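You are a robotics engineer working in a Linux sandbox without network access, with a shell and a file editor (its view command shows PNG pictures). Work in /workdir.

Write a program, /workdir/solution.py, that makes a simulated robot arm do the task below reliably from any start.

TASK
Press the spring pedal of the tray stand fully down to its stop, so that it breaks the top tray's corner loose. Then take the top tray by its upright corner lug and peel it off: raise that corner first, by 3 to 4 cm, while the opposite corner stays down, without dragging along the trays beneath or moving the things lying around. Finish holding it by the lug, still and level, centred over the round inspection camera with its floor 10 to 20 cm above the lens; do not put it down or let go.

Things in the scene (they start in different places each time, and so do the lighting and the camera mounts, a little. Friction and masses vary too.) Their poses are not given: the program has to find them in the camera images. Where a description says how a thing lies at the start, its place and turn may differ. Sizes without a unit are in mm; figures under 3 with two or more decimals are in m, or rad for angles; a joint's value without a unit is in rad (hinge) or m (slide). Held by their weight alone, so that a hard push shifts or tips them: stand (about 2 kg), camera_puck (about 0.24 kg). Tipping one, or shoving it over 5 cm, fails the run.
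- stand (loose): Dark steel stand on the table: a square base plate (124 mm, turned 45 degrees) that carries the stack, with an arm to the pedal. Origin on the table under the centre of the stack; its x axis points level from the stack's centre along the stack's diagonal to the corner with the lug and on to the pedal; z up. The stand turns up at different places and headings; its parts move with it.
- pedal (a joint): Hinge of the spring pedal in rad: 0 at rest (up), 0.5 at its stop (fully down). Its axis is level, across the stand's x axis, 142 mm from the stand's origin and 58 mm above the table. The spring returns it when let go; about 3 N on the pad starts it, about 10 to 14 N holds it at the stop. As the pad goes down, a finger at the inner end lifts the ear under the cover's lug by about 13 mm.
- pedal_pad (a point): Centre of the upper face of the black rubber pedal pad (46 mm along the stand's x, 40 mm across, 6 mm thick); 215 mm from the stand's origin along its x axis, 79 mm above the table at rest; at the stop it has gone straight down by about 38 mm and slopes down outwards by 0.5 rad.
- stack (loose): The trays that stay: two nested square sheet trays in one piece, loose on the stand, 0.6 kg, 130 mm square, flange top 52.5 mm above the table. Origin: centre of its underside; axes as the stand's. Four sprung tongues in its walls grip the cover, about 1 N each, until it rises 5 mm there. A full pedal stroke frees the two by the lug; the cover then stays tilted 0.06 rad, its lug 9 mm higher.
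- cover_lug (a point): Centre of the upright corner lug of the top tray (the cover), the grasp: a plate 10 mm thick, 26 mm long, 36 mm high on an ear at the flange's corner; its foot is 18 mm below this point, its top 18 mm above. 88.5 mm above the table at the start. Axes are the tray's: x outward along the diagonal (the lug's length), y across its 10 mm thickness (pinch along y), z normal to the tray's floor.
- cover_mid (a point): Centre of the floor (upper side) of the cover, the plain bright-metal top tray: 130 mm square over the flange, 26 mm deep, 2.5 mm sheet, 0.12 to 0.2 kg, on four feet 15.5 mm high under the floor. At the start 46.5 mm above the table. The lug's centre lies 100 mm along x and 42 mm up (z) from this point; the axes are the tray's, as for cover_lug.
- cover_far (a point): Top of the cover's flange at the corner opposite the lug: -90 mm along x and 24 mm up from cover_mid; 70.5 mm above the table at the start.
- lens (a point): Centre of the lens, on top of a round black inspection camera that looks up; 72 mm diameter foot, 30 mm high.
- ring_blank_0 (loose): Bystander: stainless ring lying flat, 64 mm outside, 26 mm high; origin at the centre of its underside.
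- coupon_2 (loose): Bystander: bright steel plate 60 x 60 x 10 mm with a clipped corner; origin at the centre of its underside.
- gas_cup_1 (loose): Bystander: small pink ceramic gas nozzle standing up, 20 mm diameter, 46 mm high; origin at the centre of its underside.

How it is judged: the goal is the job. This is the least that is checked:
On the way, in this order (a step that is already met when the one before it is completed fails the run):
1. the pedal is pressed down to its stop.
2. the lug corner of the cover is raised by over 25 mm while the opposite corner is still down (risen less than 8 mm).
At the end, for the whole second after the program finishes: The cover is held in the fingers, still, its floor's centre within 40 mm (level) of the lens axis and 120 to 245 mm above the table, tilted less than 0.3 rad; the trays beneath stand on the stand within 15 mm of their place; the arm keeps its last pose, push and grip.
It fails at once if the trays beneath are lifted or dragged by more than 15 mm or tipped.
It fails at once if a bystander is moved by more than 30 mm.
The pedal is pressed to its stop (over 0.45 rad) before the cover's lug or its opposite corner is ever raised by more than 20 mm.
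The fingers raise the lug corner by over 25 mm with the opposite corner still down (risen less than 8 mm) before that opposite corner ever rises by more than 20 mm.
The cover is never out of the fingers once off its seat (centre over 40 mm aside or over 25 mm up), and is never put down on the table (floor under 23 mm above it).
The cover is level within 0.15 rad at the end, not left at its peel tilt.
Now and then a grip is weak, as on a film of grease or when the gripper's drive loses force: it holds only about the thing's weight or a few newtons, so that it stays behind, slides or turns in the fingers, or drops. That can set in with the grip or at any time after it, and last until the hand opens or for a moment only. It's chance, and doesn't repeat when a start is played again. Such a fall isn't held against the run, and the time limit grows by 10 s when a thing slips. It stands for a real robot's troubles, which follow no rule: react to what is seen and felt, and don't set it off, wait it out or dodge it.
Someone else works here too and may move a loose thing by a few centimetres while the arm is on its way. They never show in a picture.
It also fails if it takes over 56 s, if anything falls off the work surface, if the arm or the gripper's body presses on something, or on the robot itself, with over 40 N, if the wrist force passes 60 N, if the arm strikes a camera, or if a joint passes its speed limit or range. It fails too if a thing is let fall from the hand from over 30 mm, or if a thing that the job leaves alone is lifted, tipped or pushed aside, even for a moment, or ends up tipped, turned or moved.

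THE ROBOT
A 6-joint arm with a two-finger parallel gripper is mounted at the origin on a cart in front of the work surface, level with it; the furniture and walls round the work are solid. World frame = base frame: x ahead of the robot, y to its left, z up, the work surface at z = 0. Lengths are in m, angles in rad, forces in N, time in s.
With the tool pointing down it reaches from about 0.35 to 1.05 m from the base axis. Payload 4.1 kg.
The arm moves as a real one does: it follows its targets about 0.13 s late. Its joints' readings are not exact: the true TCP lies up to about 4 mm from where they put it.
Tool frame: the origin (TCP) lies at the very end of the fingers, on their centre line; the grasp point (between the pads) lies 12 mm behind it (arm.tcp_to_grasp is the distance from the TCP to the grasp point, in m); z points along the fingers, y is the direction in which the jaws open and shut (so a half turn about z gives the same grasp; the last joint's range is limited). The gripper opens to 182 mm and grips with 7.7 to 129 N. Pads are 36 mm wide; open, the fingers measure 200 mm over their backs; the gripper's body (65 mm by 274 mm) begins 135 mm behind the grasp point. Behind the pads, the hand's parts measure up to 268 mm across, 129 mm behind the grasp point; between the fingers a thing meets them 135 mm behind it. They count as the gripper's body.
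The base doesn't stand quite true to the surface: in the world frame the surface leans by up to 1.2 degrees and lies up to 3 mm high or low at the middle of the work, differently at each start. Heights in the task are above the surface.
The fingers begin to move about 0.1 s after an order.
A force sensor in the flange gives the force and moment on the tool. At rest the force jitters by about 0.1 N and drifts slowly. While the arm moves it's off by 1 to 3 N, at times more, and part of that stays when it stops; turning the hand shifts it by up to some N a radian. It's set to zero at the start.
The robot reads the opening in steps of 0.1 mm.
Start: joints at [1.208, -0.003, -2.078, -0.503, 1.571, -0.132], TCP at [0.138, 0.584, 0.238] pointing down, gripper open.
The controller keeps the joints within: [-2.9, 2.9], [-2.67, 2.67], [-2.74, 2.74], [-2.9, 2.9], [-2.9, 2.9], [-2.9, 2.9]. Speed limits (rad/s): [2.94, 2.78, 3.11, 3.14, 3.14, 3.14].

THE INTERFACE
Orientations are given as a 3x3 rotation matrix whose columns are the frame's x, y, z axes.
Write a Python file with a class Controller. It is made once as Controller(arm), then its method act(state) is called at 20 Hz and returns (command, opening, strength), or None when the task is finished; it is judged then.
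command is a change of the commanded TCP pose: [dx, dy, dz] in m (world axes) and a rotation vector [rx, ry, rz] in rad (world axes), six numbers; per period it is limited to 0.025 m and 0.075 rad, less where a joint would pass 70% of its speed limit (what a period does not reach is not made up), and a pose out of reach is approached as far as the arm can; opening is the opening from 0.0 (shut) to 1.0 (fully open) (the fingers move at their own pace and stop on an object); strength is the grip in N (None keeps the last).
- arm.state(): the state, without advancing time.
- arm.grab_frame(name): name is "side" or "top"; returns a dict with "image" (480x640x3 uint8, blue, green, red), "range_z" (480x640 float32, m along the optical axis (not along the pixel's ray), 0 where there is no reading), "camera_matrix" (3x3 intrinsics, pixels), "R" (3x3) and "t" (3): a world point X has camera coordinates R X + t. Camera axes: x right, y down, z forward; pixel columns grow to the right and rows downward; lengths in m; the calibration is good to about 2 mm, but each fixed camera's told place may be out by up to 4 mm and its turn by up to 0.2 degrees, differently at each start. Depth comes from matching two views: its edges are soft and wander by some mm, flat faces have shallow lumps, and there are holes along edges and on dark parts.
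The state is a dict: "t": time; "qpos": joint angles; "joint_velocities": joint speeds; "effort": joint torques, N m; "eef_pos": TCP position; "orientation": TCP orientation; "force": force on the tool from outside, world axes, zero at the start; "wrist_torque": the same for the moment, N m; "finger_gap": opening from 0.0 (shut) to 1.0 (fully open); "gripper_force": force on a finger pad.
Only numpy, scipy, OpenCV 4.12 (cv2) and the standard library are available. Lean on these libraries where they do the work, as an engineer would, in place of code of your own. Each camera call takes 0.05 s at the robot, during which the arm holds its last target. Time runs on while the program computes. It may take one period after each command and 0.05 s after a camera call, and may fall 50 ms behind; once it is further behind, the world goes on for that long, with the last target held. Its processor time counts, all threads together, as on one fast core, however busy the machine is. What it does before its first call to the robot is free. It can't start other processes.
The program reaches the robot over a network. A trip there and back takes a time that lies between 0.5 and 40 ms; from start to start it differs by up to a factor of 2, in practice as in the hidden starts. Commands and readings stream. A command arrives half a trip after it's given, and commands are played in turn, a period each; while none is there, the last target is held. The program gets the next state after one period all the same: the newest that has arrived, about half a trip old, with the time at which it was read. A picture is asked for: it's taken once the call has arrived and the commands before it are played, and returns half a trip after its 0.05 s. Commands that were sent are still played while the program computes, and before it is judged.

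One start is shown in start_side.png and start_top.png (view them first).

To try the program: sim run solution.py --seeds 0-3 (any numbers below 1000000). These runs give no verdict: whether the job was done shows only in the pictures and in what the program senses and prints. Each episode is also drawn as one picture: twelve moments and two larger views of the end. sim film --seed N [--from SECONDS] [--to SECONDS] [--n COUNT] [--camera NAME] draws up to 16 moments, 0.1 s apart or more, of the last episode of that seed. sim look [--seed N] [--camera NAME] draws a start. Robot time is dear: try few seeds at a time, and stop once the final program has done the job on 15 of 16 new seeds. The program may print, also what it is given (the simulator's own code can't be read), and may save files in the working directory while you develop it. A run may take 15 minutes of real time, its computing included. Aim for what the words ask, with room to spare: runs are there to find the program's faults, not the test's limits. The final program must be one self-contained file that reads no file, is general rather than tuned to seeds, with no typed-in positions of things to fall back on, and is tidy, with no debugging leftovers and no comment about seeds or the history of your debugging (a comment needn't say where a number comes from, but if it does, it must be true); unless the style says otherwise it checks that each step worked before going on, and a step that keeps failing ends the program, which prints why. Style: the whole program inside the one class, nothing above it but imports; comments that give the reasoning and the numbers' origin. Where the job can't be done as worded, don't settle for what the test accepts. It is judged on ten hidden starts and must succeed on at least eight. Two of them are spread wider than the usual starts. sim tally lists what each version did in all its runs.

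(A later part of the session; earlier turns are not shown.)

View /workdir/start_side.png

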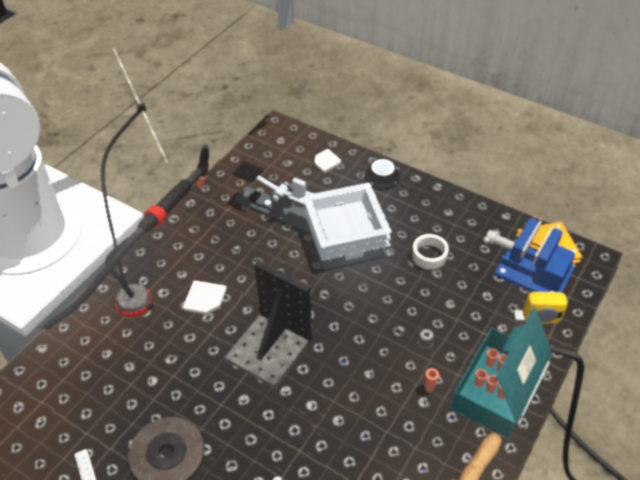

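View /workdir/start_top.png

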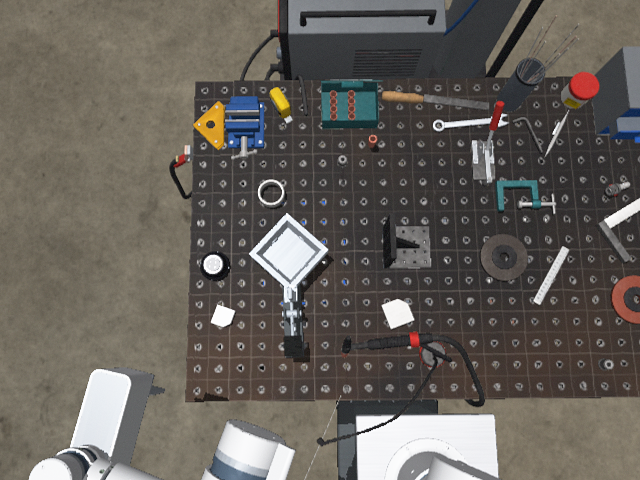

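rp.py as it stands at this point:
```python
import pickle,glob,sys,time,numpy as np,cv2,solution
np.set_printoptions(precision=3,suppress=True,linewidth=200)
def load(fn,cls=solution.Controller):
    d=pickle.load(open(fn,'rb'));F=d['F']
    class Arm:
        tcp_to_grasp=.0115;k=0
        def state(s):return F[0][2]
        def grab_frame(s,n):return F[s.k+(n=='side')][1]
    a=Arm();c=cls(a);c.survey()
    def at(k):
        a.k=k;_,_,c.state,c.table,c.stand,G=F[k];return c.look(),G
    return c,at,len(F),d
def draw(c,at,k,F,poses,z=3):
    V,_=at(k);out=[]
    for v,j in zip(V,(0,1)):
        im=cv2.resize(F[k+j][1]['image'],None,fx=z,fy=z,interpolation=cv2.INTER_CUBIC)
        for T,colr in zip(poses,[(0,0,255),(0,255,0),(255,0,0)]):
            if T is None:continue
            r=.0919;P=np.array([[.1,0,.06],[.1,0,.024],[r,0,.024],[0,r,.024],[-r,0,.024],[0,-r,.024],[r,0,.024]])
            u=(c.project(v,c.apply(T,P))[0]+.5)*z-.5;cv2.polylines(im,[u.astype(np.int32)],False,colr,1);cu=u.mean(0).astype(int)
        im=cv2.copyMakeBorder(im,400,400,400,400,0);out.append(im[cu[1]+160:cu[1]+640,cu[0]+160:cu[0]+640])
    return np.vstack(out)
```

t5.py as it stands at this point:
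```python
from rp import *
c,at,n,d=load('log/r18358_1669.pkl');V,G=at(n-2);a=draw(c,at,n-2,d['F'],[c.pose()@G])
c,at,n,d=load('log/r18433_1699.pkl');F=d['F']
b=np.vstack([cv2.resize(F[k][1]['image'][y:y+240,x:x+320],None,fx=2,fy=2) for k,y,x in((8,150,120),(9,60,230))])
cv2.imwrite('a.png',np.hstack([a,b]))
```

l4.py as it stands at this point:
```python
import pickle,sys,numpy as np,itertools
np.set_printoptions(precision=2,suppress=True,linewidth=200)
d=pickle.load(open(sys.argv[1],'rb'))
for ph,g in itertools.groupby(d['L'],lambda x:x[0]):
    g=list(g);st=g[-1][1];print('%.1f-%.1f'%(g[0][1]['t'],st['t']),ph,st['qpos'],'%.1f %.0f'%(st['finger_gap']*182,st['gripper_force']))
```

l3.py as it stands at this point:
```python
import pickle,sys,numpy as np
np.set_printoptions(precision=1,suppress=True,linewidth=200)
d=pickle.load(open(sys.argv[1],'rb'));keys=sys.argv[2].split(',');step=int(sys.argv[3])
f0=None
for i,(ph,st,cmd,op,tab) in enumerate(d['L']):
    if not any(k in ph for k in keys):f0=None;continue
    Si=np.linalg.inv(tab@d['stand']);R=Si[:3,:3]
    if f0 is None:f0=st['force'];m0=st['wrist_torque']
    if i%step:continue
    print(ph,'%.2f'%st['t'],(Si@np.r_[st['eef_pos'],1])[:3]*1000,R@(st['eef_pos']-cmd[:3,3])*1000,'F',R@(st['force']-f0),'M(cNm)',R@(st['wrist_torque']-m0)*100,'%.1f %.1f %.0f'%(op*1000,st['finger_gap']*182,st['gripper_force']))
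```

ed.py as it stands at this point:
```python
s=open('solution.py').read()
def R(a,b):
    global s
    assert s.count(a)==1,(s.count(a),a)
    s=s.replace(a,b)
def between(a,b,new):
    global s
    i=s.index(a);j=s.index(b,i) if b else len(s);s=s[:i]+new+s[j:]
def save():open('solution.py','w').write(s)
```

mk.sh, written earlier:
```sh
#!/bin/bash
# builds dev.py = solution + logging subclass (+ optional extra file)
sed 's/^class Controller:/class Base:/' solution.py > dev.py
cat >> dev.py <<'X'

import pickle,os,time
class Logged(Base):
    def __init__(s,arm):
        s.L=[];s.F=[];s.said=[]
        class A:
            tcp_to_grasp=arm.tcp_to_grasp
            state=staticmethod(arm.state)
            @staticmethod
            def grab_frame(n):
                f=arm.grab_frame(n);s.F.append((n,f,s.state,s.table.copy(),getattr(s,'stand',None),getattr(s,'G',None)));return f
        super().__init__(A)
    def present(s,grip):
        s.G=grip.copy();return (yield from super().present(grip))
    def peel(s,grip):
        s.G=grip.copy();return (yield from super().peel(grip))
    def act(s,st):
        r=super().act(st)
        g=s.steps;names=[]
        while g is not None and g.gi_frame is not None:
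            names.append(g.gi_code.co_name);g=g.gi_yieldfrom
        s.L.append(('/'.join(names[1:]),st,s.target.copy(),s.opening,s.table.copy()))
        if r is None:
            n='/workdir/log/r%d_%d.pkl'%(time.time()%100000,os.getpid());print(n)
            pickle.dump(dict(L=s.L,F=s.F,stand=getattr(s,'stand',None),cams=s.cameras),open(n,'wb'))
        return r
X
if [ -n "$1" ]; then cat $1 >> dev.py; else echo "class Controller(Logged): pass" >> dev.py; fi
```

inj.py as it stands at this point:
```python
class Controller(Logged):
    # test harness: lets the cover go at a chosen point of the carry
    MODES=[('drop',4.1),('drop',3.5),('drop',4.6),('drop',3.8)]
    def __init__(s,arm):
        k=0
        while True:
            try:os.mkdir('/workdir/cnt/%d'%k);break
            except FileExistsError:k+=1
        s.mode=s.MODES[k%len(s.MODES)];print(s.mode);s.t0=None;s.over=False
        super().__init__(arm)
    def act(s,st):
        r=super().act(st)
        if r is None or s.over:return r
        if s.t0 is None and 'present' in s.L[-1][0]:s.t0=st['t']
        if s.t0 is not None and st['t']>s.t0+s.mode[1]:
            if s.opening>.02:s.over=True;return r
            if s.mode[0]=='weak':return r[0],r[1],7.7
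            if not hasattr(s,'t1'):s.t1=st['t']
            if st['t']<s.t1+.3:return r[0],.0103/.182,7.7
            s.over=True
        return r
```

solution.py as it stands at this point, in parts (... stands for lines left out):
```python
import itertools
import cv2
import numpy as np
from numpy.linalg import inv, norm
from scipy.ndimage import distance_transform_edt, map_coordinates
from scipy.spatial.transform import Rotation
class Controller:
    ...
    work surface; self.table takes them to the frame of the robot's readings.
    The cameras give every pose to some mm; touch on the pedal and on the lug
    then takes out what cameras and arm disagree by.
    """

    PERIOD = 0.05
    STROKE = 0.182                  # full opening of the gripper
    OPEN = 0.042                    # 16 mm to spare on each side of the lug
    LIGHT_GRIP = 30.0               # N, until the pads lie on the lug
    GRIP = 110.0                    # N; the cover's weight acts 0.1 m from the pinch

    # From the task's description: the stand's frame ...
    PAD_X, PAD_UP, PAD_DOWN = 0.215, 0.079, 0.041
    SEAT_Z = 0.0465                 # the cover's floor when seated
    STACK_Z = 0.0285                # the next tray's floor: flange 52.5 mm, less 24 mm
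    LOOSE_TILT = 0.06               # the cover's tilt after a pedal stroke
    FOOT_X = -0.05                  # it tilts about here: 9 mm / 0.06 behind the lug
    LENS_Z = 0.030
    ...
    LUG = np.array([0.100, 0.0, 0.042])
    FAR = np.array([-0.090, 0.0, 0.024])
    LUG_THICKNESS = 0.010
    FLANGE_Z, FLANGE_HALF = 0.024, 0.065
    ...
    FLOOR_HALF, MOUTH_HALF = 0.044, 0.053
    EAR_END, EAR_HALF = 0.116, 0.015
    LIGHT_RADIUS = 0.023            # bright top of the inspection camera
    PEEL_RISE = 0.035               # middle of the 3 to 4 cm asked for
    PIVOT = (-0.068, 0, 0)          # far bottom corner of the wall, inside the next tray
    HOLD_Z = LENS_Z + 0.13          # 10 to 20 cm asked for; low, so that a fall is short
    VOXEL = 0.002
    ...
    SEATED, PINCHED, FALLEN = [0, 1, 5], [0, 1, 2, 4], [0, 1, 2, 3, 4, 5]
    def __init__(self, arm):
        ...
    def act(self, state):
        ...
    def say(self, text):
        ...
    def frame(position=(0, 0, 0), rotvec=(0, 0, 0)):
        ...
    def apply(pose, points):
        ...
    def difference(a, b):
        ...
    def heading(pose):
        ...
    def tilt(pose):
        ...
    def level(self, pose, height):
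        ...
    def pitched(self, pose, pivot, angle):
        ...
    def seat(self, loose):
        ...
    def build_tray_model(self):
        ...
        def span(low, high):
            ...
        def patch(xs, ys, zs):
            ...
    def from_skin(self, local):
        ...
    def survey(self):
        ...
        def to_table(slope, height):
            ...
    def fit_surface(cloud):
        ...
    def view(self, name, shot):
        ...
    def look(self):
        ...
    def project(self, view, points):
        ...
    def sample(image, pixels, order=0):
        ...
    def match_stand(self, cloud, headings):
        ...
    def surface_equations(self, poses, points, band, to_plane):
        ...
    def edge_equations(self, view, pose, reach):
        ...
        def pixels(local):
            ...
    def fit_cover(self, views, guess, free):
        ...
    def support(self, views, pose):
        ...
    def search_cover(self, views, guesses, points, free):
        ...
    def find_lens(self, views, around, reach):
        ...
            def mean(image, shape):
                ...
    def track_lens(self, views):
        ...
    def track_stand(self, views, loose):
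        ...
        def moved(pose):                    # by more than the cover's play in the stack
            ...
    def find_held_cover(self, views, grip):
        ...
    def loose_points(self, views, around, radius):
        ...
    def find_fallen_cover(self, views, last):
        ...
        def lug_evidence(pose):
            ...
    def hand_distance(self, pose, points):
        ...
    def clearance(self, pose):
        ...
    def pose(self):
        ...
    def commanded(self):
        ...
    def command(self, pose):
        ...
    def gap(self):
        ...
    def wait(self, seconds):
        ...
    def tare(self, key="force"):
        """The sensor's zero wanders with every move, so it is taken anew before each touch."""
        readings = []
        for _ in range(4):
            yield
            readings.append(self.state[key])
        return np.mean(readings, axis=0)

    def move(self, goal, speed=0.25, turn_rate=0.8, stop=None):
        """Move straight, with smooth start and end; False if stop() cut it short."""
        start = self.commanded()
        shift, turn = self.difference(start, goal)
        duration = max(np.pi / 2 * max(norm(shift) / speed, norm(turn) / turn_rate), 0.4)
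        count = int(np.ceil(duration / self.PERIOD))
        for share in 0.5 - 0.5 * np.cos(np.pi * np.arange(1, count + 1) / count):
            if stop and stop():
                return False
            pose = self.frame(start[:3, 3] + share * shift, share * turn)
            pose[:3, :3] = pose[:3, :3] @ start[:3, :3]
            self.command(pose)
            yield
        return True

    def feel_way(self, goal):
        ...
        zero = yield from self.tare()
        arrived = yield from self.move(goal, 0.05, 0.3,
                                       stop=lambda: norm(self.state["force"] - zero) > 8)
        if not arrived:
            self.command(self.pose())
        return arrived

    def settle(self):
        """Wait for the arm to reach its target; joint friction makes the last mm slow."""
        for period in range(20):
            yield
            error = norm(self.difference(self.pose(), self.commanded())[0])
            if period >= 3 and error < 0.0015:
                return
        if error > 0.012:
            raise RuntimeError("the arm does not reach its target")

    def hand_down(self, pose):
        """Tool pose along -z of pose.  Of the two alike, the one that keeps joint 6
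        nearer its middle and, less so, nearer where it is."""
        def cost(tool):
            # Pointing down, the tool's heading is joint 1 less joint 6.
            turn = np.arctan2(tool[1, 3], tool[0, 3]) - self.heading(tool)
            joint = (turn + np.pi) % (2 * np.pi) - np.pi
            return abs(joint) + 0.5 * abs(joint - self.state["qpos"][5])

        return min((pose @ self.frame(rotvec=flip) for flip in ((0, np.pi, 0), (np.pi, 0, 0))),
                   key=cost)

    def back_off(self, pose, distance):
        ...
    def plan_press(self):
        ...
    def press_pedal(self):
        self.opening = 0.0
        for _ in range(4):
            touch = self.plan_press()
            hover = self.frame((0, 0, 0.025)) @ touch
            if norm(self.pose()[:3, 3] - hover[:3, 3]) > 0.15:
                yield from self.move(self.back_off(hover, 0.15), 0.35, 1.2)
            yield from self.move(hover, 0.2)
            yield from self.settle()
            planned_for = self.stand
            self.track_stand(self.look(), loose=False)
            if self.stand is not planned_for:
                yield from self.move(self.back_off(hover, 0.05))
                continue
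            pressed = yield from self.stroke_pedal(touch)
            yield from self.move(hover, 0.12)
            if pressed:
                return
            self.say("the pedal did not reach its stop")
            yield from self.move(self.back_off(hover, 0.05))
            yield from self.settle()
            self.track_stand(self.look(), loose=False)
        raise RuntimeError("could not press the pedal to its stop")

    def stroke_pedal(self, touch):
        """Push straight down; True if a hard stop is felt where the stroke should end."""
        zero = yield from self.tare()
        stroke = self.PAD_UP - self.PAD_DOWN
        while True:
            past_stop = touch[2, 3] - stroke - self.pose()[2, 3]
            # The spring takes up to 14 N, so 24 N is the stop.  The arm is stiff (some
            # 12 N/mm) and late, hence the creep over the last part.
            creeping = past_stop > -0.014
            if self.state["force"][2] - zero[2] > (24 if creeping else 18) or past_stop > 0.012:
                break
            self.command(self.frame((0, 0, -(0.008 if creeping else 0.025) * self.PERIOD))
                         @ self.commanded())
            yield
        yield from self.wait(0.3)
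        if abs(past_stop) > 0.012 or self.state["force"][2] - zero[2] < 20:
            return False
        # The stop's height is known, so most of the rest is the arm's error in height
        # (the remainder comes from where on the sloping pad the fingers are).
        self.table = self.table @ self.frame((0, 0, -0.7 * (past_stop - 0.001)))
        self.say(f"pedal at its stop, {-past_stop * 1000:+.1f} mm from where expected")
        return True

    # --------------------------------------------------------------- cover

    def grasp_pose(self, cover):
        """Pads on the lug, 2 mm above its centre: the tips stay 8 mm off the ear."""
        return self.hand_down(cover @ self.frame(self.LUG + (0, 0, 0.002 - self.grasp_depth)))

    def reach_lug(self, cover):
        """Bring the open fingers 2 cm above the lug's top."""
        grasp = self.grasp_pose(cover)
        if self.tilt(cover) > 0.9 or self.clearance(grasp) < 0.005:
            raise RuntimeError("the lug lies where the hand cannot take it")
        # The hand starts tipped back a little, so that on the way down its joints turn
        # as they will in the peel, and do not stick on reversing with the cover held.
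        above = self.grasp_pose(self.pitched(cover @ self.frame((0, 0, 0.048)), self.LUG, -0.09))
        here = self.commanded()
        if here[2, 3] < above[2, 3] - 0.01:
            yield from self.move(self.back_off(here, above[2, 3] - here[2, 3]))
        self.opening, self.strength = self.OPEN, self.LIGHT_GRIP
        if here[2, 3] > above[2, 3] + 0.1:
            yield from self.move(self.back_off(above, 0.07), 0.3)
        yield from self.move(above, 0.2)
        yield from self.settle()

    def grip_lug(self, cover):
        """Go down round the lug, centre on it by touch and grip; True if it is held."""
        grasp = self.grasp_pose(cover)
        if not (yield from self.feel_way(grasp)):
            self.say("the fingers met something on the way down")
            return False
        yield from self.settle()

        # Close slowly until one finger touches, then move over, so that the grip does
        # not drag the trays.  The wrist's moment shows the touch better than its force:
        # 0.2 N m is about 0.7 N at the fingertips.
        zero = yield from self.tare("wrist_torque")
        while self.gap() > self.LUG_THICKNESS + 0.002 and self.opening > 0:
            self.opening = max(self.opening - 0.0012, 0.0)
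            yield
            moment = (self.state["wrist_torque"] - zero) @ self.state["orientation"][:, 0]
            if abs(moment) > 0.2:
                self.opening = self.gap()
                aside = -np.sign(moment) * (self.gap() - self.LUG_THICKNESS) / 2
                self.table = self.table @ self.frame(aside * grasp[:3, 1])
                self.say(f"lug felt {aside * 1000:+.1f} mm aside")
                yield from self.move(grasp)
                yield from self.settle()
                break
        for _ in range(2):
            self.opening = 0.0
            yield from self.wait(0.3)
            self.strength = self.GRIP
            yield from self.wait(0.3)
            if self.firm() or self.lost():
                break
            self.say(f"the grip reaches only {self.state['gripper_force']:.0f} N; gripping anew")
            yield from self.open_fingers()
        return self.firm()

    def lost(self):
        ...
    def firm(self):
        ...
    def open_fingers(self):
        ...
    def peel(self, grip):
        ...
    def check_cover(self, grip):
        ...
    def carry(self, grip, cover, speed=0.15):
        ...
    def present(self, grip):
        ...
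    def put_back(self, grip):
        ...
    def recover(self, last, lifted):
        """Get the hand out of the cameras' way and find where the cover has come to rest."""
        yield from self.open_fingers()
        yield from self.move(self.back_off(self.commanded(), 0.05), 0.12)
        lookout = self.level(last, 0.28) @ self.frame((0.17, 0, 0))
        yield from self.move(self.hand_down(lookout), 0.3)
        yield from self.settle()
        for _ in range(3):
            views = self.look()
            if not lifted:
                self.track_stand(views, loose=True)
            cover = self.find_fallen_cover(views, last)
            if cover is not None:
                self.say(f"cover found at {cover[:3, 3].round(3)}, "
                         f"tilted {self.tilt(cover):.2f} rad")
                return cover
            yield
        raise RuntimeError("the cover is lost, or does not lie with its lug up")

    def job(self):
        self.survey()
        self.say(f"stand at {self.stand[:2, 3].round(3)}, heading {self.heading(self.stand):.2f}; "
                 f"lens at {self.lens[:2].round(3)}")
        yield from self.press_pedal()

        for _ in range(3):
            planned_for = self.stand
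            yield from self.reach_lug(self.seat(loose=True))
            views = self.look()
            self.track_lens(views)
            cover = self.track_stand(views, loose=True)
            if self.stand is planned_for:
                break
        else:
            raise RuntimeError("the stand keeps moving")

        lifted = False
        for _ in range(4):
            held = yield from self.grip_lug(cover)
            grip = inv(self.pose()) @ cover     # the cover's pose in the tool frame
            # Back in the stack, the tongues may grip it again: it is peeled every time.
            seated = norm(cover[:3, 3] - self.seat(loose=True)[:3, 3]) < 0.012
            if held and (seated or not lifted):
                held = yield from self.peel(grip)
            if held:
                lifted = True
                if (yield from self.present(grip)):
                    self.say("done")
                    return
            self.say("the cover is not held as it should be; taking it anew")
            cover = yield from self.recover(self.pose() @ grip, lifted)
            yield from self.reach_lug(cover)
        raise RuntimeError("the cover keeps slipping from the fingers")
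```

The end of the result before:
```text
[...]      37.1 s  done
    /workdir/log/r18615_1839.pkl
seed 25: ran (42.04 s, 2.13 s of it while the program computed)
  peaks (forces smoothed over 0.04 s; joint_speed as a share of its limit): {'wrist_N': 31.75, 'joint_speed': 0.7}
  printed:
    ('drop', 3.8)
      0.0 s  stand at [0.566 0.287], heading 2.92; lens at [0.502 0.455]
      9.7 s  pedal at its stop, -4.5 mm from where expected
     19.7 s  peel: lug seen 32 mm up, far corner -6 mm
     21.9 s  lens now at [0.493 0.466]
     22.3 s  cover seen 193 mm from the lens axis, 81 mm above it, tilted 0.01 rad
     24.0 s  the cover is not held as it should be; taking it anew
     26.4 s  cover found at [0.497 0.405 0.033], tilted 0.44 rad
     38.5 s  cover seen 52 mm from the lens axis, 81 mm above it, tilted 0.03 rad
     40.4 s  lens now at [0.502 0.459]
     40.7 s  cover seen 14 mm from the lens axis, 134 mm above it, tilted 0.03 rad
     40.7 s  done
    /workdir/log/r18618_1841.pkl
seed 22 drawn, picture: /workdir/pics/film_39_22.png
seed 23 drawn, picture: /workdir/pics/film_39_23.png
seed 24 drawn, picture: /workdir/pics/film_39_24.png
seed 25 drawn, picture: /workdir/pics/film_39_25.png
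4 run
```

```bash
cd /workdir; cat > t5.py <<'E'
from rp import *
ims=[]
for fn in sys.argv[1:]:
    c,at,n,d=load(fn)
    ks=[k for k in range(0,n,2) if d['F'][k][2]['finger_gap']>.2 and d['F'][k][2]['eef_pos'][2]>.26]
    V,G=at(ks[0]);last=c.frame(c.apply(c.pose(),np.zeros(3)))
    j=[i for i,l in enumerate(d['L']) if 'recover' in l[0]][0];c.state=d['L'][j][1];last=c.pose()@G;V,G=at(ks[0])
    t=time.process_time();T=c.find_fallen_cover(V,last);print(time.process_time()-t,T,c.support(V,T));ims.append(draw(c,at,ks[0],d['F'],[T]))
cv2.imwrite('a.png',np.hstack(ims))
E
python3 t5.py log/r18632_1837.pkl log/r18615_1839.pkl log/r18618_1841.pkl; python3 l4.py log/r18632_1837.pkl | sed -n 20,34p;python3 l4.py log/r18618_1841.pkl | tail -22; python3 l3.py log/r18632_1837.pkl feel_way 3 | sed -n 12,24p; sim tally
```

View /workdir/a.png

View /workdir/pics/film_39_22.png

```text
0.5487714459999999 [[-0.907  0.362 -0.217  0.445]
 [-0.357 -0.932 -0.06   0.414]
 [-0.224  0.023  0.974  0.029]
 [ 0.     0.     0.     1.   ]] 0.7639569049951028
0.561157948 [[-0.944 -0.223 -0.245  0.456]
 [ 0.265 -0.952 -0.155  0.409]
 [-0.199 -0.211  0.957  0.029]
 [ 0.     0.     0.     1.   ]] 0.7554296506137866
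0.5161023900000004 [[-0.951 -0.034 -0.306  0.497]
 [ 0.128 -0.948 -0.293  0.405]
 [-0.28  -0.318  0.906  0.033]
 [ 0.     0.     0.     1.   ]] 0.8169144981412639
22.5-23.8 present/present/carry/move [ 0.7   0.04 -2.2  -0.67  1.57  0.71] 6.3 0
23.9-24.3 recover/open_fingers/wait [ 0.73  0.05 -2.17 -0.65  1.57  0.75] 41.8 0
24.4-25.5 recover/move [ 0.76 -0.12 -2.11 -0.42  1.57  0.78] 42.0 0
25.5-26.2 recover/settle [ 0.79 -0.18 -2.12 -0.37  1.57  0.81] 42.0 0
26.2-28.1 reach_lug/move [ 0.79  0.18 -2.68 -1.56  1.44  0.38] 42.0 0
28.2-28.8 reach_lug/settle [ 0.77  0.28 -2.67 -1.65  1.44  0.37] 42.0 2
28.8-29.0 grip_lug/feel_way/tare [ 0.77  0.27 -2.67 -1.65  1.43  0.37] 42.0 2
29.0-30.3 grip_lug/feel_way/move [ 0.74  0.37 -2.62 -1.65  1.46  0.35] 42.0 5
30.3-30.8 recover/open_fingers/wait [ 0.74  0.38 -2.61 -1.65  1.46  0.35] 42.0 8
30.8-32.5 recover/move [ 0.72 -0.39 -2.32 -0.37  1.55  0.34] 42.0 0
32.5-32.9 recover/settle [ 0.71 -0.41 -2.28 -0.29  1.57  0.33] 42.0 0
33.0-34.6 reach_lug/move [ 0.75  0.16 -2.67 -1.55  1.46  0.36] 42.0 0
34.7-35.6 reach_lug/settle [ 0.75  0.26 -2.67 -1.64  1.46  0.35] 42.0 0
35.7-35.8 grip_lug/feel_way/tare [ 0.75  0.26 -2.67 -1.64  1.46  0.35] 42.0 0
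35.9-36.5 grip_lug/feel_way/move [ 0.74  0.29 -2.67 -1.64  1.46  0.35] 42.0 2
19.7-21.4 present/present/carry/move [ 0.43  0.08 -2.24 -0.71  1.59  0.65] 9.5 110
21.4-21.9 present/present/settle [ 0.44  0.07 -2.26 -0.75  1.57  0.66] 9.5 110
21.9-21.9 present/present/check_cover [ 0.44  0.07 -2.26 -0.75  1.57  0.66] 9.5 110
22.3-24.0 present/present/carry/move [ 0.72  0.12 -2.09 -0.63  1.57  0.94] 6.3 0
24.0-24.5 recover/open_fingers/wait [ 0.75  0.12 -2.07 -0.62  1.57  0.96] 41.8 0
24.5-25.6 recover/move [ 0.78 -0.01 -2.01 -0.42  1.57  1.01] 42.0 0
25.6-26.4 recover/settle [ 0.82 -0.06 -2.01 -0.37  1.58  1.04] 42.0 0
26.4-28.3 reach_lug/move [ 0.69  0.5  -2.69 -2.07  1.55  0.79] 42.0 0
28.4-29.3 reach_lug/settle [ 0.68  0.58 -2.65 -2.13  1.55  0.78] 42.0 0
29.4-29.5 grip_lug/feel_way/tare [ 0.68  0.58 -2.65 -2.13  1.55  0.78] 42.0 0
29.6-31.1 grip_lug/feel_way/move [ 0.64  0.66 -2.58 -2.07  1.62  0.74] 42.0 0
31.1-32.1 grip_lug/settle [ 0.64  0.66 -2.57 -2.07  1.63  0.74] 42.0 0
32.1-32.3 grip_lug/tare [ 0.64  0.66 -2.57 -2.07  1.63  0.74] 42.0 0
32.3-33.7 grip_lug [ 0.64  0.66 -2.57 -2.07  1.63  0.74] 12.8 0
33.7-34.3 grip_lug/wait [ 0.64  0.66 -2.57 -2.07  1.63  0.74] 9.5 110
34.3-37.1 present/present/carry/move [ 0.68  0.13 -2.18 -0.71  1.58  0.82] 9.5 110
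37.1-38.1 present/present/settle [ 0.68  0.13 -2.17 -0.69  1.57  0.82] 9.5 110
38.1-38.1 present/present/check_cover [ 0.68  0.13 -2.17 -0.69  1.57  0.82] 9.5 110
38.5-39.3 present/present/carry/move [ 0.73  0.13 -2.   -0.5   1.6   0.87] 9.5 110
39.4-40.3 present/present/settle [ 0.74  0.14 -1.98 -0.48  1.61  0.87] 9.5 110
40.4-40.4 present/present/check_cover [ 0.74  0.14 -1.98 -0.48  1.61  0.87] 9.5 110
40.7-40.7  [ 0.74  0.14 -1.98 -0.48  1.61  0.87] 9.5 110
grip_lug/feel_way/tare 28.94 [205.1 -53.3  86. ] [ 0.4 -0.6  0.6] F [ 0.  -0.2  0.3] M(cNm) [ 1.6  4.  -1.6] 42.0 42.0 2
grip_lug/feel_way/move 29.09 [204.8 -53.3  86.2] [ 0.1 -0.6  1.3] F [ 0.6 -0.5 -0.2] M(cNm) [-4.   1.   0.4] 42.0 42.0 2
grip_lug/feel_way/move 29.24 [204.3 -53.3  86.4] [ 0.2 -0.5  4. ] F [-1.4 -0.  -1.3] M(cNm) [ 0.6 39.2  0.3] 42.0 42.0 1
grip_lug/feel_way/move 29.39 [202.6 -53.8  86.8] [-0.7 -0.7  8.7] F [-3.1  0.6 -2.5] M(cNm) [-0.  71.7  0.2] 42.0 42.0 0
grip_lug/feel_way/move 29.54 [201.3 -53.3  82.4] [-0.8  0.1 10.1] F [ 2.4 -2.3  1.4] M(cNm) [-46.  -38.4  13.8] 42.0 42.0 3
grip_lug/feel_way/move 29.69 [200.3 -53.4  76.1] [-0.3  0.4 10.7] F [ 2.9 -0.3  2.1] M(cNm) [ -7.3 -67.1  -2. ] 42.0 42.0 3
grip_lug/feel_way/move 29.84 [198.4 -54.1  70.3] [-0.8  0.1 11.9] F [4.1 0.1 2.8] M(cNm) [ -0.2 -59.5  -0.4] 42.0 42.0 4
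grip_lug/feel_way/move 29.99 [196.2 -55.1  64.2] [-1.6 -0.5 12.6] F [ 3.5 -0.4  4.9] M(cNm) [  1.6 -53.8  -5.9] 42.0 42.0 5
grip_lug/feel_way/move 30.14 [194.6 -55.7  57.5] [-2.  -0.7 11.8] F [ 3.3 -0.7  5.6] M(cNm) [ -1.  -52.8  -7. ] 42.0 42.0 5
grip_lug/feel_way/move 30.29 [193.2 -56.   51.5] [-2.5 -0.8 10.1] F [ 3.7 -0.2  6. ] M(cNm) [ 11.2 -47.5  -8.2] 42.0 42.0 5
grip_lug/feel_way/tare 35.69 [203.4 -51.7  87.9] [-0.  -0.5  1.9] F [0. 0. 0.] M(cNm) [0. 0. 0.] 42.0 42.0 0
grip_lug/feel_way/tare 35.84 [203.4 -51.7  87.8] [ 0.  -0.5  1.9] F [-0.1  0.5 -0.6] M(cNm) [0.3 0.2 0.8] 42.0 42.0 0
grip_lug/feel_way/move 35.99 [203.4 -51.6  87.7] [ 0.2 -0.3  2.9] F [-0.2  0.3 -0.2] M(cNm) [ 0.1 -0.1  1. ] 42.0 42.0 0
version 1, cap.py: 16 runs, on seeds 0-15; peak wrist force 0 N, highest fall 0 mm, largest shift of a thing to be left alone 0 mm
version 2, proto.py: 1 runs, on seeds 0; peak wrist force 30 N, highest fall 0 mm, largest shift of a thing to be left alone 1 mm
version 3, dev.py: 4 runs, on seeds 1-4; peak wrist force 34 N, highest fall 0 mm, largest shift of a thing to be left alone 3 mm
version 4, dev.py: 8 runs, on seeds 5-12; peak wrist force 37 N, highest fall 0 mm, largest shift of a thing to be left alone 4 mm
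version 5, dev.py: 6 runs, on seeds 20-25; peak wrist force 35 N, highest fall 91 mm, largest shift of a thing to be left alone 5 mm
version 6, dev.py: 4 runs, on seeds 22-25; peak wrist force 35 N, highest fall 81 mm, largest shift of a thing to be left alone 20 mm
The program as it stands hasn't run.
```

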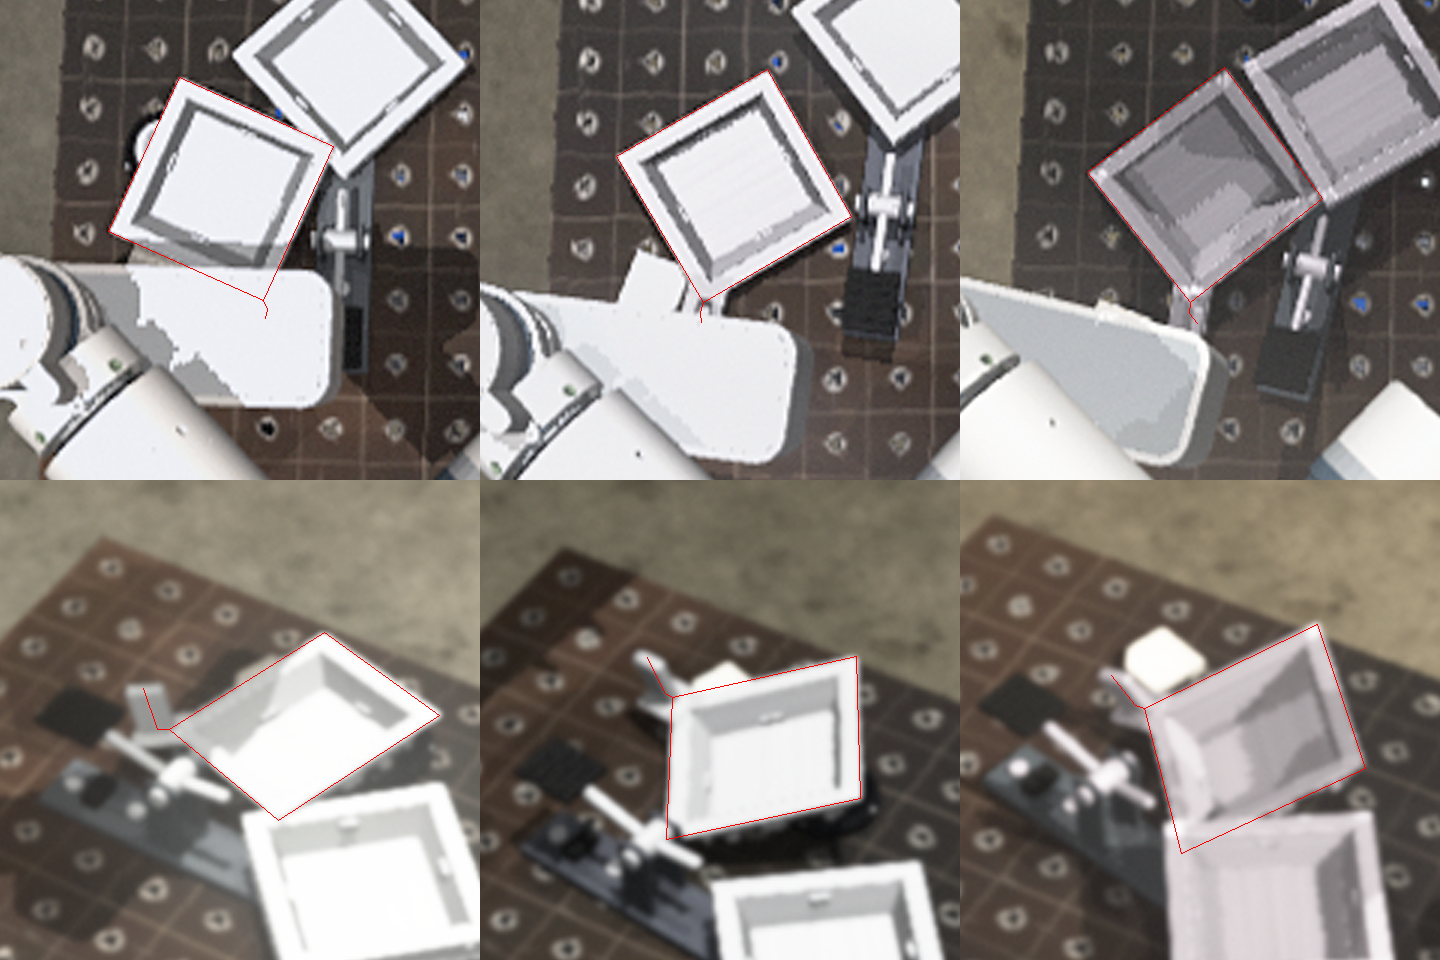

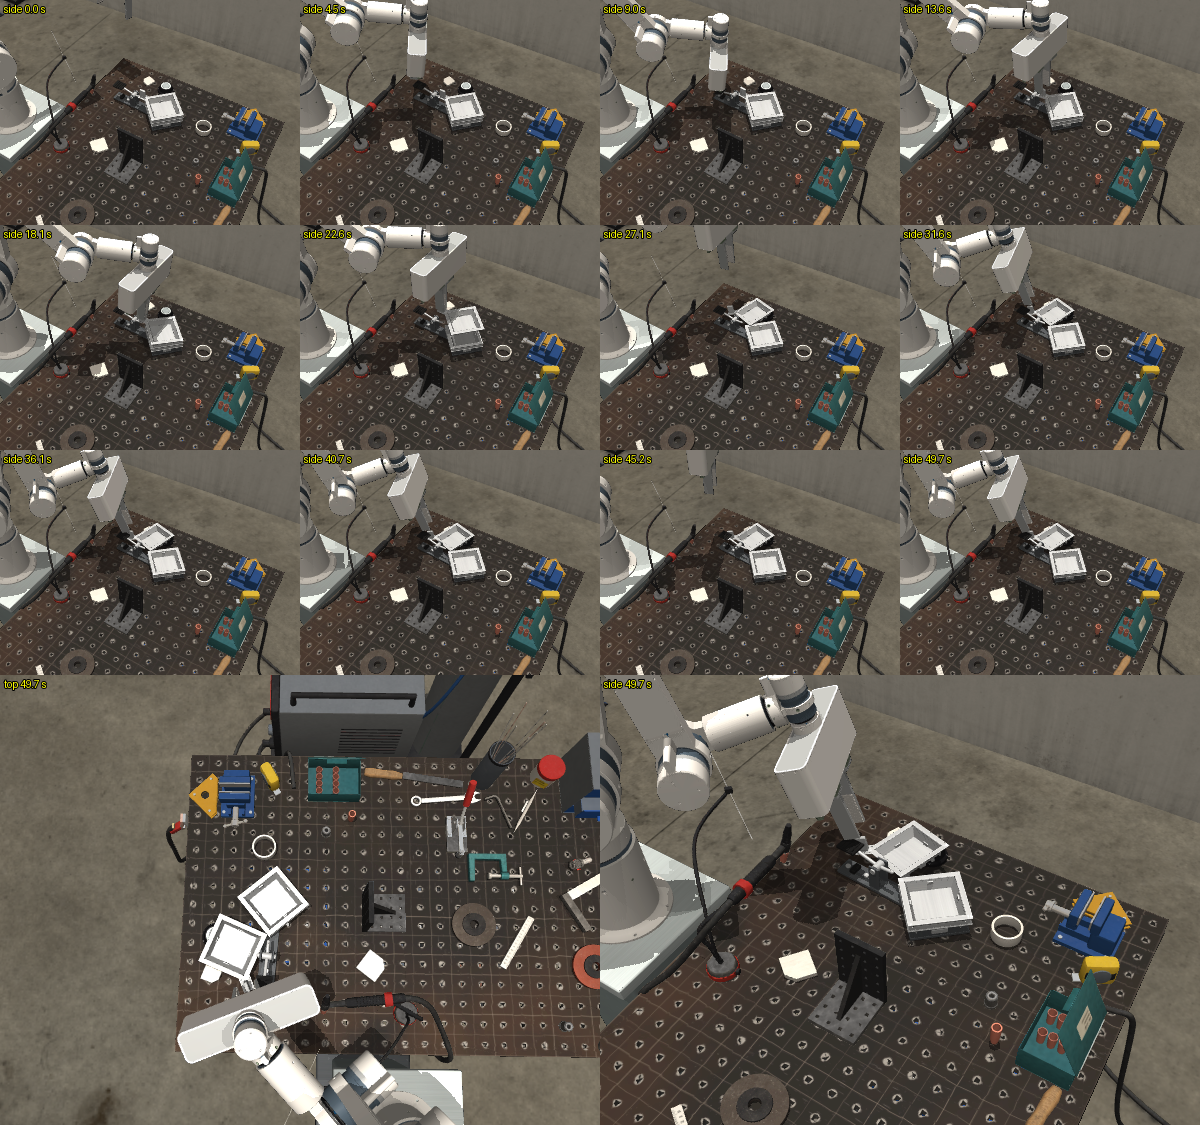

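```bash
cd /workdir; cat > t7.py <<'E'
from rp import *
o=[];sup=[]
for fn in sorted(glob.glob('log/r*.pkl')):
    c,at,n,d=load(fn);r=[]
    for k in (2,4):
        V,G=at(k);g=c.seat(False)@c.frame((0,0,.0015),(0,-.03,0));T=c.fit_cover(V,g,[0,1,2,4,5]);r+=[T[2,0],c.apply(T,c.LUG)[2]*1000-88.5,c.support(V,T)]
    o.append(r)
o=np.array(o);print(o.mean(0),o.min(0),o.max(0),sep='\n')
for h in(2.3,2.6,2.9,3.2,3.5,3.7):
    row=[]
    for x,y in((.5,.2),(.52,.25),(.55,.2),(.6,.18),(.5,.3),(.55,.3),(.65,.2),(.5,.38)):
        c.stand=c.frame((x,y,0),(0,0,h));c.state=d['F'][0][2]
        try:P=c.plan_press();row.append('%3.0f/%3.0f'%(1000*c.clearance(c.frame((0,0,-.038))@P),1000*c.clearance(c.grasp_pose(c.seat(True)))))
        except RuntimeError:row.append('  none ')
    print(h,*row)
E
OMP_NUM_THREADS=1 python3 t7.py
```

```text
[ 0.005  1.003  0.795  0.066 10.097  0.771]
[-0.002  0.05   0.76   0.054  8.482  0.698]
[ 0.016  2.362  0.83   0.08  11.623  0.837]
2.3  50/ 10  94/ 58  50/ 55  71/ 88 145/ 77 145/113 121/ 92 224/147
2.6  43/ 27  50/ 33  45/ 70  50/ 64  82/ 53  82/ 84  62/ 64 160/122
2.9  21/ 36  39/ 64  53/ 70  39/ 56  66/ 37  57/ 87  64/ 56  95/ 93
3.2   none   31/ 73  35/ 58  39/ 54  36/ 72  51/100  45/ 58  38/ 88
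3.5   none   22/ 62  32/ 54  44/ 31  27/ 93  50/ 82  37/ 48  52/121
3.7   none   24/ 58  53/ 42  49/ 16  23/ 81  53/ 73  12/ 29  43/138
```

```bash
cd /workdir; python3 - <<'E'
from ed import *
R('''    OPEN = 0.042                    # 16 mm to spare on each side of the lug
''','''    OPEN = 0.042                    # 16 mm to spare on each side of the lug
    NARROW = 0.025                  # for a fallen cover, whose lug may lie next to things
''')
between('    def grasp_pose','    def grip_lug','''    def grasp_pose(self, cover):
        """Pads on the lug, 2 mm above its centre: the tips stay 8 mm off the ear.

        On a cover that lies tilted the hand stays more upright than the lug, to keep
        the arm in its reach, and higher by what that lowers the tips' corners.
        """
        relief = np.clip(np.arcsin(cover[2, 0]) - self.LOOSE_TILT, -0.3, 0.3)
        pinch = self.frame(self.LUG + (0, 0, 0.002 + 0.012 * abs(relief)), (0, relief, 0))
        return self.back_off(self.hand_down(cover @ pinch), -self.grasp_depth)

    def reach_lug(self, cover, opening):
        """Bring the open fingers 2 cm above the lug's top."""
        grasp = self.grasp_pose(cover)
        if self.tilt(cover) > 0.9 or self.clearance(grasp) < 0.005:
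            raise RuntimeError("the lug lies where the hand cannot take it")
        # The hand starts tipped back a little, so that on the way down its joints turn
        # as they will in the peel, and do not stick on reversing with the cover held.
        above = self.pitched(cover @ self.frame((0, 0, 0.048)), self.LUG, -0.09) @ inv(cover) @ grasp
        here = self.commanded()
        if here[2, 3] < above[2, 3] - 0.01:
            yield from self.move(self.back_off(here, above[2, 3] - here[2, 3]))
        self.opening, self.strength = opening, self.LIGHT_GRIP
        if here[2, 3] > above[2, 3] + 0.1:
            yield from self.move(self.back_off(above, 0.07))
        yield from self.move(above)
        yield from self.settle()

    def loosen_cover(self):
        """Press the pedal until the cover is seen to stay tilted; ends above the lug."""
        for _ in range(2):
            yield from self.press_pedal()
            for _ in range(3):
                planned_for = self.stand
                yield from self.reach_lug(self.seat(loose=True), self.OPEN)
                views = self.look()
                self.track_lens(views)
                cover = self.track_stand(views, loose=True)
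                if self.stand is planned_for:
                    break
            else:
                raise RuntimeError("the stand keeps moving")
            tilt = self.fit_cover(views, cover, self.PINCHED)[2, 0]
            self.say(f"the cover stands tilted by {tilt:.2f} rad")
            if tilt > self.LOOSE_TILT / 2:
                return cover
        raise RuntimeError("the pedal does not break the cover loose")

''')
between('''        yield from self.press_pedal()

        for _ in range(3):''','        lifted = False','''        cover = yield from self.loosen_cover()

''')
R('''        for _ in range(4):
            held = yield from self.grip_lug(cover)
''','''        for attempt in range(4):
            if attempt:
                self.say("the cover is not held as it should be; taking it anew")
                cover = yield from self.recover(self.pose() @ grip, lifted)
                yield from self.reach_lug(cover, self.NARROW if lifted else self.OPEN)
            held = yield from self.grip_lug(cover)
''')
R('''            self.say("the cover is not held as it should be; taking it anew")
            cover = yield from self.recover(self.pose() @ grip, lifted)
            yield from self.reach_lug(cover)
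''','')
R('        lifted = False\n','        lifted, grip = False, None\n')
R('"the cover keeps slipping from the fingers"','"the cover could not be gripped and kept in four tries"')
R('def move(self, goal, speed=0.25,','def move(self, goal, speed=0.2,')
R('yield from self.move(hover, 0.2)','yield from self.move(hover)')
R('self.hand_down(lookout), 0.3)','self.hand_down(lookout), 0.25)')
between('    def settle','    def hand_down','''    def settle(self):
        """Wait for the arm to reach its target; joint friction makes the last mm slow."""
        for period in range(30):
            yield
            error = norm(self.difference(self.pose(), self.commanded())[0])
            if period >= 3 and error < (0.0015 if period < 14 else 0.004):
                return
            if period == 16:
                # The robot drops what its speed limits cut from a command: send the rest.
                self.sent = self.table @ self.pose()
        if error > 0.008:
            raise RuntimeError("the arm does not reach its target")

''')
R('''        while True:
            past_stop = touch[2, 3] - stroke - self.pose()[2, 3]
''','''        spring = 0.0
        while True:
            past_stop = touch[2, 3] - stroke - self.pose()[2, 3]
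            push = self.state["force"][2] - zero[2]
''')
R('''            if self.state["force"][2] - zero[2] > (24 if creeping else 18) or past_stop > 0.012:
                break
''','''            if push > (24 if creeping else 18) or past_stop > 0.014:
                break
            if past_stop < -0.008:
                spring = max(spring, push)
''')
R('''if abs(past_stop) > 0.012 or self.state["force"][2] - zero[2] < 20:''','''if spring < 3 or abs(past_stop) > 0.014 or self.state["force"][2] - zero[2] < 20:''')
R('True if a hard stop is felt where the stroke should end.','True if the spring is felt, then a hard stop at its height.')
R('''            self.opening = self.gap()
''' .strip(' ') ,'''self.opening = self.gap()
''')
save()
E
cat > inj2.py <<'E'
class Controller(Logged):
    # test harness: wrong belief about the stand (as if it were moved), and a forced put-back
    n=0
    def nudge(s,d,a):s.stand=s.frame(d)@s.stand@s.frame(rotvec=(0,0,a))
    def survey(s):
        super().survey();s.nudge((.022,.022,0),-.12)
    def press_pedal(s):
        yield from super().press_pedal();s.nudge((-.02,.025,0),.1)
    def present(s,grip):
        ok=yield from super().present(grip);s.n+=1
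        if ok and s.n==1:
            yield from s.put_back(grip);s.say('put back');return False
        return ok
E
./mk.sh inj2.py; sim run dev.py --seeds 26-27
sed -i "s/MODES=.*/MODES=[('drop',3.5),('drop',3.1),('drop',3.5),('drop',4.2)]/" inj.py; rm -rf cnt/*; ./mk.sh inj.py; sim run dev.py --seeds 22; sim run dev.py --seeds 28-30; sim tally
```

```text
seed 26: stopped at 52.79 s: the program stopped with an error, or used up its computing time (52.79 s, 2.81 s of it while the program computed)
  peaks (forces smoothed over 0.04 s; joint_speed as a share of its limit): {'wrist_N': 35.82, 'joint_speed': 0.26}
  printed:
    Traceback (most recent call last):
      File "/workdir/dev.py", line 946, in act
        pickle.dump(dict(L=s.L,F=s.F,stand=getattr(s,'stand',None),cams=s.cameras),open(n,'wb'))
        ~~~~~~~~~~~^^^^^^^^^^^^^^^^^^^^^^^^^^^^^^^^^^^^^^^^^^^^^^^^^^^^^^^^^^^^^^^^^^^^^^^^^^^^^
    OSError: [Errno 27] File too large
      0.0 s  stand at [0.609 0.295], heading 3.05; lens at [0.545 0.453]
      5.0 s  stand now at [0.587 0.273]
     12.2 s  pedal at its stop, -6.6 mm from where expected
     14.6 s  stand now at [0.584 0.273]
     16.2 s  the cover stands tilted by 0.05 rad
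     23.5 s  peel: lug seen 33 mm up, far corner -6 mm
     26.2 s  cover seen 185 mm from the lens axis, 81 mm above it, tilted 0.01 rad
     28.8 s  cover seen 2 mm from the lens axis, 130 mm above it, tilted 0.00 rad
     36.3 s  put back
     36.3 s  the cover is not held as it should be; taking it anew
     38.7 s  cover found at [0.589 0.269 0.05 ], tilted 0.05 rad
     47.6 s  peel: lug seen 32 mm up, far corner 3 mm
     50.2 s  cover seen 190 mm from the lens axis, 80 mm above it, tilted 0.01 rad
     52.8 s  cover seen 2 mm from the lens axis, 130 mm above it, tilted 0.01 rad
     52.8 s  done
    /workdir/log/r18882_1994.pkl
seed 27: stopped at 51.64 s: the program stopped with an error, or used up its computing time (51.64 s, 2.44 s of it while the program computed)
  peaks (forces smoothed over 0.04 s; joint_speed as a share of its limit): {'wrist_N': 33.98, 'joint_speed': 0.22}; upsets: ['camera_puck was moved 32 mm at 2.7 s']
  printed:
    Traceback (most recent call last):
      File "/workdir/dev.py", line 946, in act
        pickle.dump(dict(L=s.L,F=s.F,stand=getattr(s,'stand',None),cams=s.cameras),open(n,'wb'))
        ~~~~~~~~~~~^^^^^^^^^^^^^^^^^^^^^^^^^^^^^^^^^^^^^^^^^^^^^^^^^^^^^^^^^^^^^^^^^^^^^^^^^^^^^
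    OSError: [Errno 27] File too large
      0.0 s  stand at [0.63  0.331], heading 2.76; lens at [0.514 0.431]
      4.8 s  stand now at [0.607 0.309]
     10.7 s  pedal at its stop, +3.6 mm from where expected
     13.1 s  lens now at [0.489 0.45 ]
     13.1 s  stand now at [0.604 0.31 ]
     14.4 s  the cover stands tilted by 0.07 rad
     21.8 s  peel: lug seen 36 mm up, far corner -2 mm
     24.5 s  cover seen 183 mm from the lens axis, 82 mm above it, tilted 0.02 rad
     27.1 s  cover seen 0 mm from the lens axis, 130 mm above it, tilted 0.00 rad
     34.7 s  put back
     34.7 s  the cover is not held as it should be; taking it anew
     37.1 s  cover found at [0.608 0.309 0.052], tilted 0.04 rad
     42.6 s  the grip reaches only 14 N; gripping anew
     46.6 s  peel: lug seen 33 mm up, far corner 5 mm
     49.1 s  cover seen 187 mm from the lens axis, 81 mm above it, tilted 0.01 rad
     51.6 s  cover seen 0 mm from the lens axis, 131 mm above it, tilted 0.01 rad
     51.6 s  done
    /workdir/log/r18881_1993.pkl
seed 26 drawn, picture: /workdir/pics/film_41_26.png
seed 27 drawn, picture: /workdir/pics/film_41_27.png
2 run
seed 22: ran (51.07 s, 2.99 s of it while the program computed)
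  peaks (forces smoothed over 0.04 s; joint_speed as a share of its limit): {'wrist_N': 31.66, 'joint_speed': 0.3}
  printed:
    ('drop', 3.5)
      0.0 s  stand at [0.542 0.318], heading 3.13; lens at [0.474 0.46 ]
      9.8 s  pedal at its stop, -5.3 mm from where expected
     12.7 s  the cover stands tilted by 0.06 rad
     20.1 s  peel: lug seen 34 mm up, far corner -5 mm
     22.8 s  cover seen 158 mm from the lens axis, 82 mm above it, tilted 0.01 rad
     24.1 s  the cover is not held as it should be; taking it anew
     26.6 s  cover found at [0.439 0.421 0.033], tilted 0.42 rad
     30.1 s  the fingers met something on the way down
     30.1 s  the cover is not held as it should be; taking it anew
     32.7 s  cover found at [0.441 0.421 0.034], tilted 0.44 rad
     36.2 s  the fingers met something on the way down
     36.2 s  the cover is not held as it should be; taking it anew
     38.8 s  cover found at [0.441 0.421 0.034], tilted 0.44 rad
     48.3 s  cover seen 50 mm from the lens axis, 79 mm above it, tilted 0.02 rad
     49.8 s  cover seen 1 mm from the lens axis, 130 mm above it, tilted 0.00 rad
     49.8 s  done
    /workdir/log/r18968_2036.pkl
seed 22 drawn, picture: /workdir/pics/film_42_22.png
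1 run
seed 28: ran (38.92 s, 2.47 s of it while the program computed)
  peaks (forces smoothed over 0.04 s; joint_speed as a share of its limit): {'wrist_N': 32.82, 'joint_speed': 0.28}
  printed:
    ('drop', 3.1)
      0.0 s  stand at [0.552 0.218], heading 2.67; lens at [0.532 0.47 ]
     11.0 s  pedal at its stop, -0.4 mm from where expected
     13.9 s  the cover stands tilted by 0.07 rad
     21.4 s  peel: lug seen 36 mm up, far corner -3 mm
     23.9 s  cover seen 251 mm from the lens axis, 81 mm above it, tilted 0.01 rad
     25.0 s  the cover is not held as it should be; taking it anew
     27.4 s  cover found at [0.541 0.256 0.054], tilted 0.10 rad
     34.8 s  cover seen 213 mm from the lens axis, 81 mm above it, tilted 0.01 rad
     37.6 s  cover seen 1 mm from the lens axis, 130 mm above it, tilted 0.00 rad
     37.6 s  done
    /workdir/log/r19043_2059.pkl
seed 29: ran (39.88 s, 2.61 s of it while the program computed)
  peaks (forces smoothed over 0.04 s; joint_speed as a share of its limit): {'wrist_N': 30.99, 'joint_speed': 0.28}
  printed:
    ('drop', 3.5)
      0.0 s  stand at [0.519 0.265], heading 2.84; lens at [0.605 0.373]
     11.2 s  pedal at its stop, -4.3 mm from where expected
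     14.1 s  the cover stands tilted by 0.07 rad
     21.6 s  peel: lug seen 35 mm up, far corner -4 mm
     24.2 s  cover seen 138 mm from the lens axis, 82 mm above it, tilted 0.01 rad
     25.6 s  the cover is not held as it should be; taking it anew
     28.1 s  cover found at [0.516 0.449 0.018], tilted 0.06 rad
     35.8 s  lens now at [0.616 0.372]
     36.2 s  cover seen 127 mm from the lens axis, 84 mm above it, tilted 0.01 rad
     38.2 s  lens now at [0.607 0.373]
     38.6 s  cover seen 9 mm from the lens axis, 130 mm above it, tilted 0.00 rad
     38.6 s  done
    /workdir/log/r19042_2057.pkl
seed 30: stopped at 54.70 s: the program stopped with an error, or used up its computing time (54.7 s, 3.24 s of it while the program computed)
  peaks (forces smoothed over 0.04 s; joint_speed as a share of its limit): {'wrist_N': 33.2, 'joint_speed': 0.35}
  printed:
    Traceback (most recent call last):
      File "/workdir/dev.py", line 959, in act
        r=super().act(st)
      File "/workdir/dev.py", line 946, in act
        pickle.dump(dict(L=s.L,F=s.F,stand=getattr(s,'stand',None),cams=s.cameras),open(n,'wb'))
        ~~~~~~~~~~~^^^^^^^^^^^^^^^^^^^^^^^^^^^^^^^^^^^^^^^^^^^^^^^^^^^^^^^^^^^^^^^^^^^^^^^^^^^^^
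    OSError: [Errno 27] File too large
    ('drop', 4.2)
      0.0 s  stand at [0.533 0.296], heading 3.08; lens at [0.555 0.45 ]
     11.3 s  pedal at its stop, -6.5 mm from where expected
     14.5 s  the cover stands tilted by 0.07 rad
     22.2 s  peel: lug seen 34 mm up, far corner -5 mm
     24.8 s  cover seen 158 mm from the lens axis, 81 mm above it, tilted 0.02 rad
     27.3 s  the cover is not held as it should be; taking it anew
     29.7 s  cover found at [0.52  0.45  0.034], tilted 0.28 rad
     37.8 s  the cover is not held as it should be; taking it anew
     40.7 s  cover found at [0.521 0.45  0.034], tilted 0.33 rad
     47.4 s  lug felt -5.5 mm aside
     52.0 s  cover seen 41 mm from the lens axis, 66 mm above it, tilted 0.13 rad
     52.0 s  it has turned 0.13 rad in the fingers
     53.4 s  cover seen 41 mm from the lens axis, 82 mm above it, tilted 0.01 rad
     54.7 s  cover seen 1 mm from the lens axis, 130 mm above it, tilted 0.00 rad
     54.7 s  done
    /workdir/log/r19070_2058.pkl
seed 28 drawn, picture: /workdir/pics/film_45_28.png
seed 29 drawn, picture: /workdir/pics/film_45_29.png
seed 30 drawn, picture: /workdir/pics/film_45_30.png
3 run
version 1, cap.py: 16 runs, on seeds 0-15; peak wrist force 0 N, highest fall 0 mm, largest shift of a thing to be left alone 0 mm
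version 2, proto.py: 1 runs, on seeds 0; peak wrist force 30 N, highest fall 0 mm, largest shift of a thing to be left alone 1 mm
version 3, dev.py: 4 runs, on seeds 1-4; peak wrist force 34 N, highest fall 0 mm, largest shift of a thing to be left alone 3 mm
version 4, dev.py: 8 runs, on seeds 5-12; peak wrist force 37 N, highest fall 0 mm, largest shift of a thing to be left alone 4 mm
version 5, dev.py: 6 runs, on seeds 20-25; peak wrist force 35 N, highest fall 91 mm, largest shift of a thing to be left alone 5 mm
version 6, dev.py: 4 runs, on seeds 22-25; peak wrist force 35 N, highest fall 81 mm, largest shift of a thing to be left alone 20 mm
version 7, dev.py: 2 runs, on seeds 26-27; peak wrist force 36 N, highest fall 0 mm, largest shift of a thing to be left alone 2 mm
version 8, dev.py: 4 runs, on seeds 22,28-30; peak wrist force 33 N, highest fall 50 mm, largest shift of a thing to be left alone 7 mm
The program as it stands hasn't run.
```

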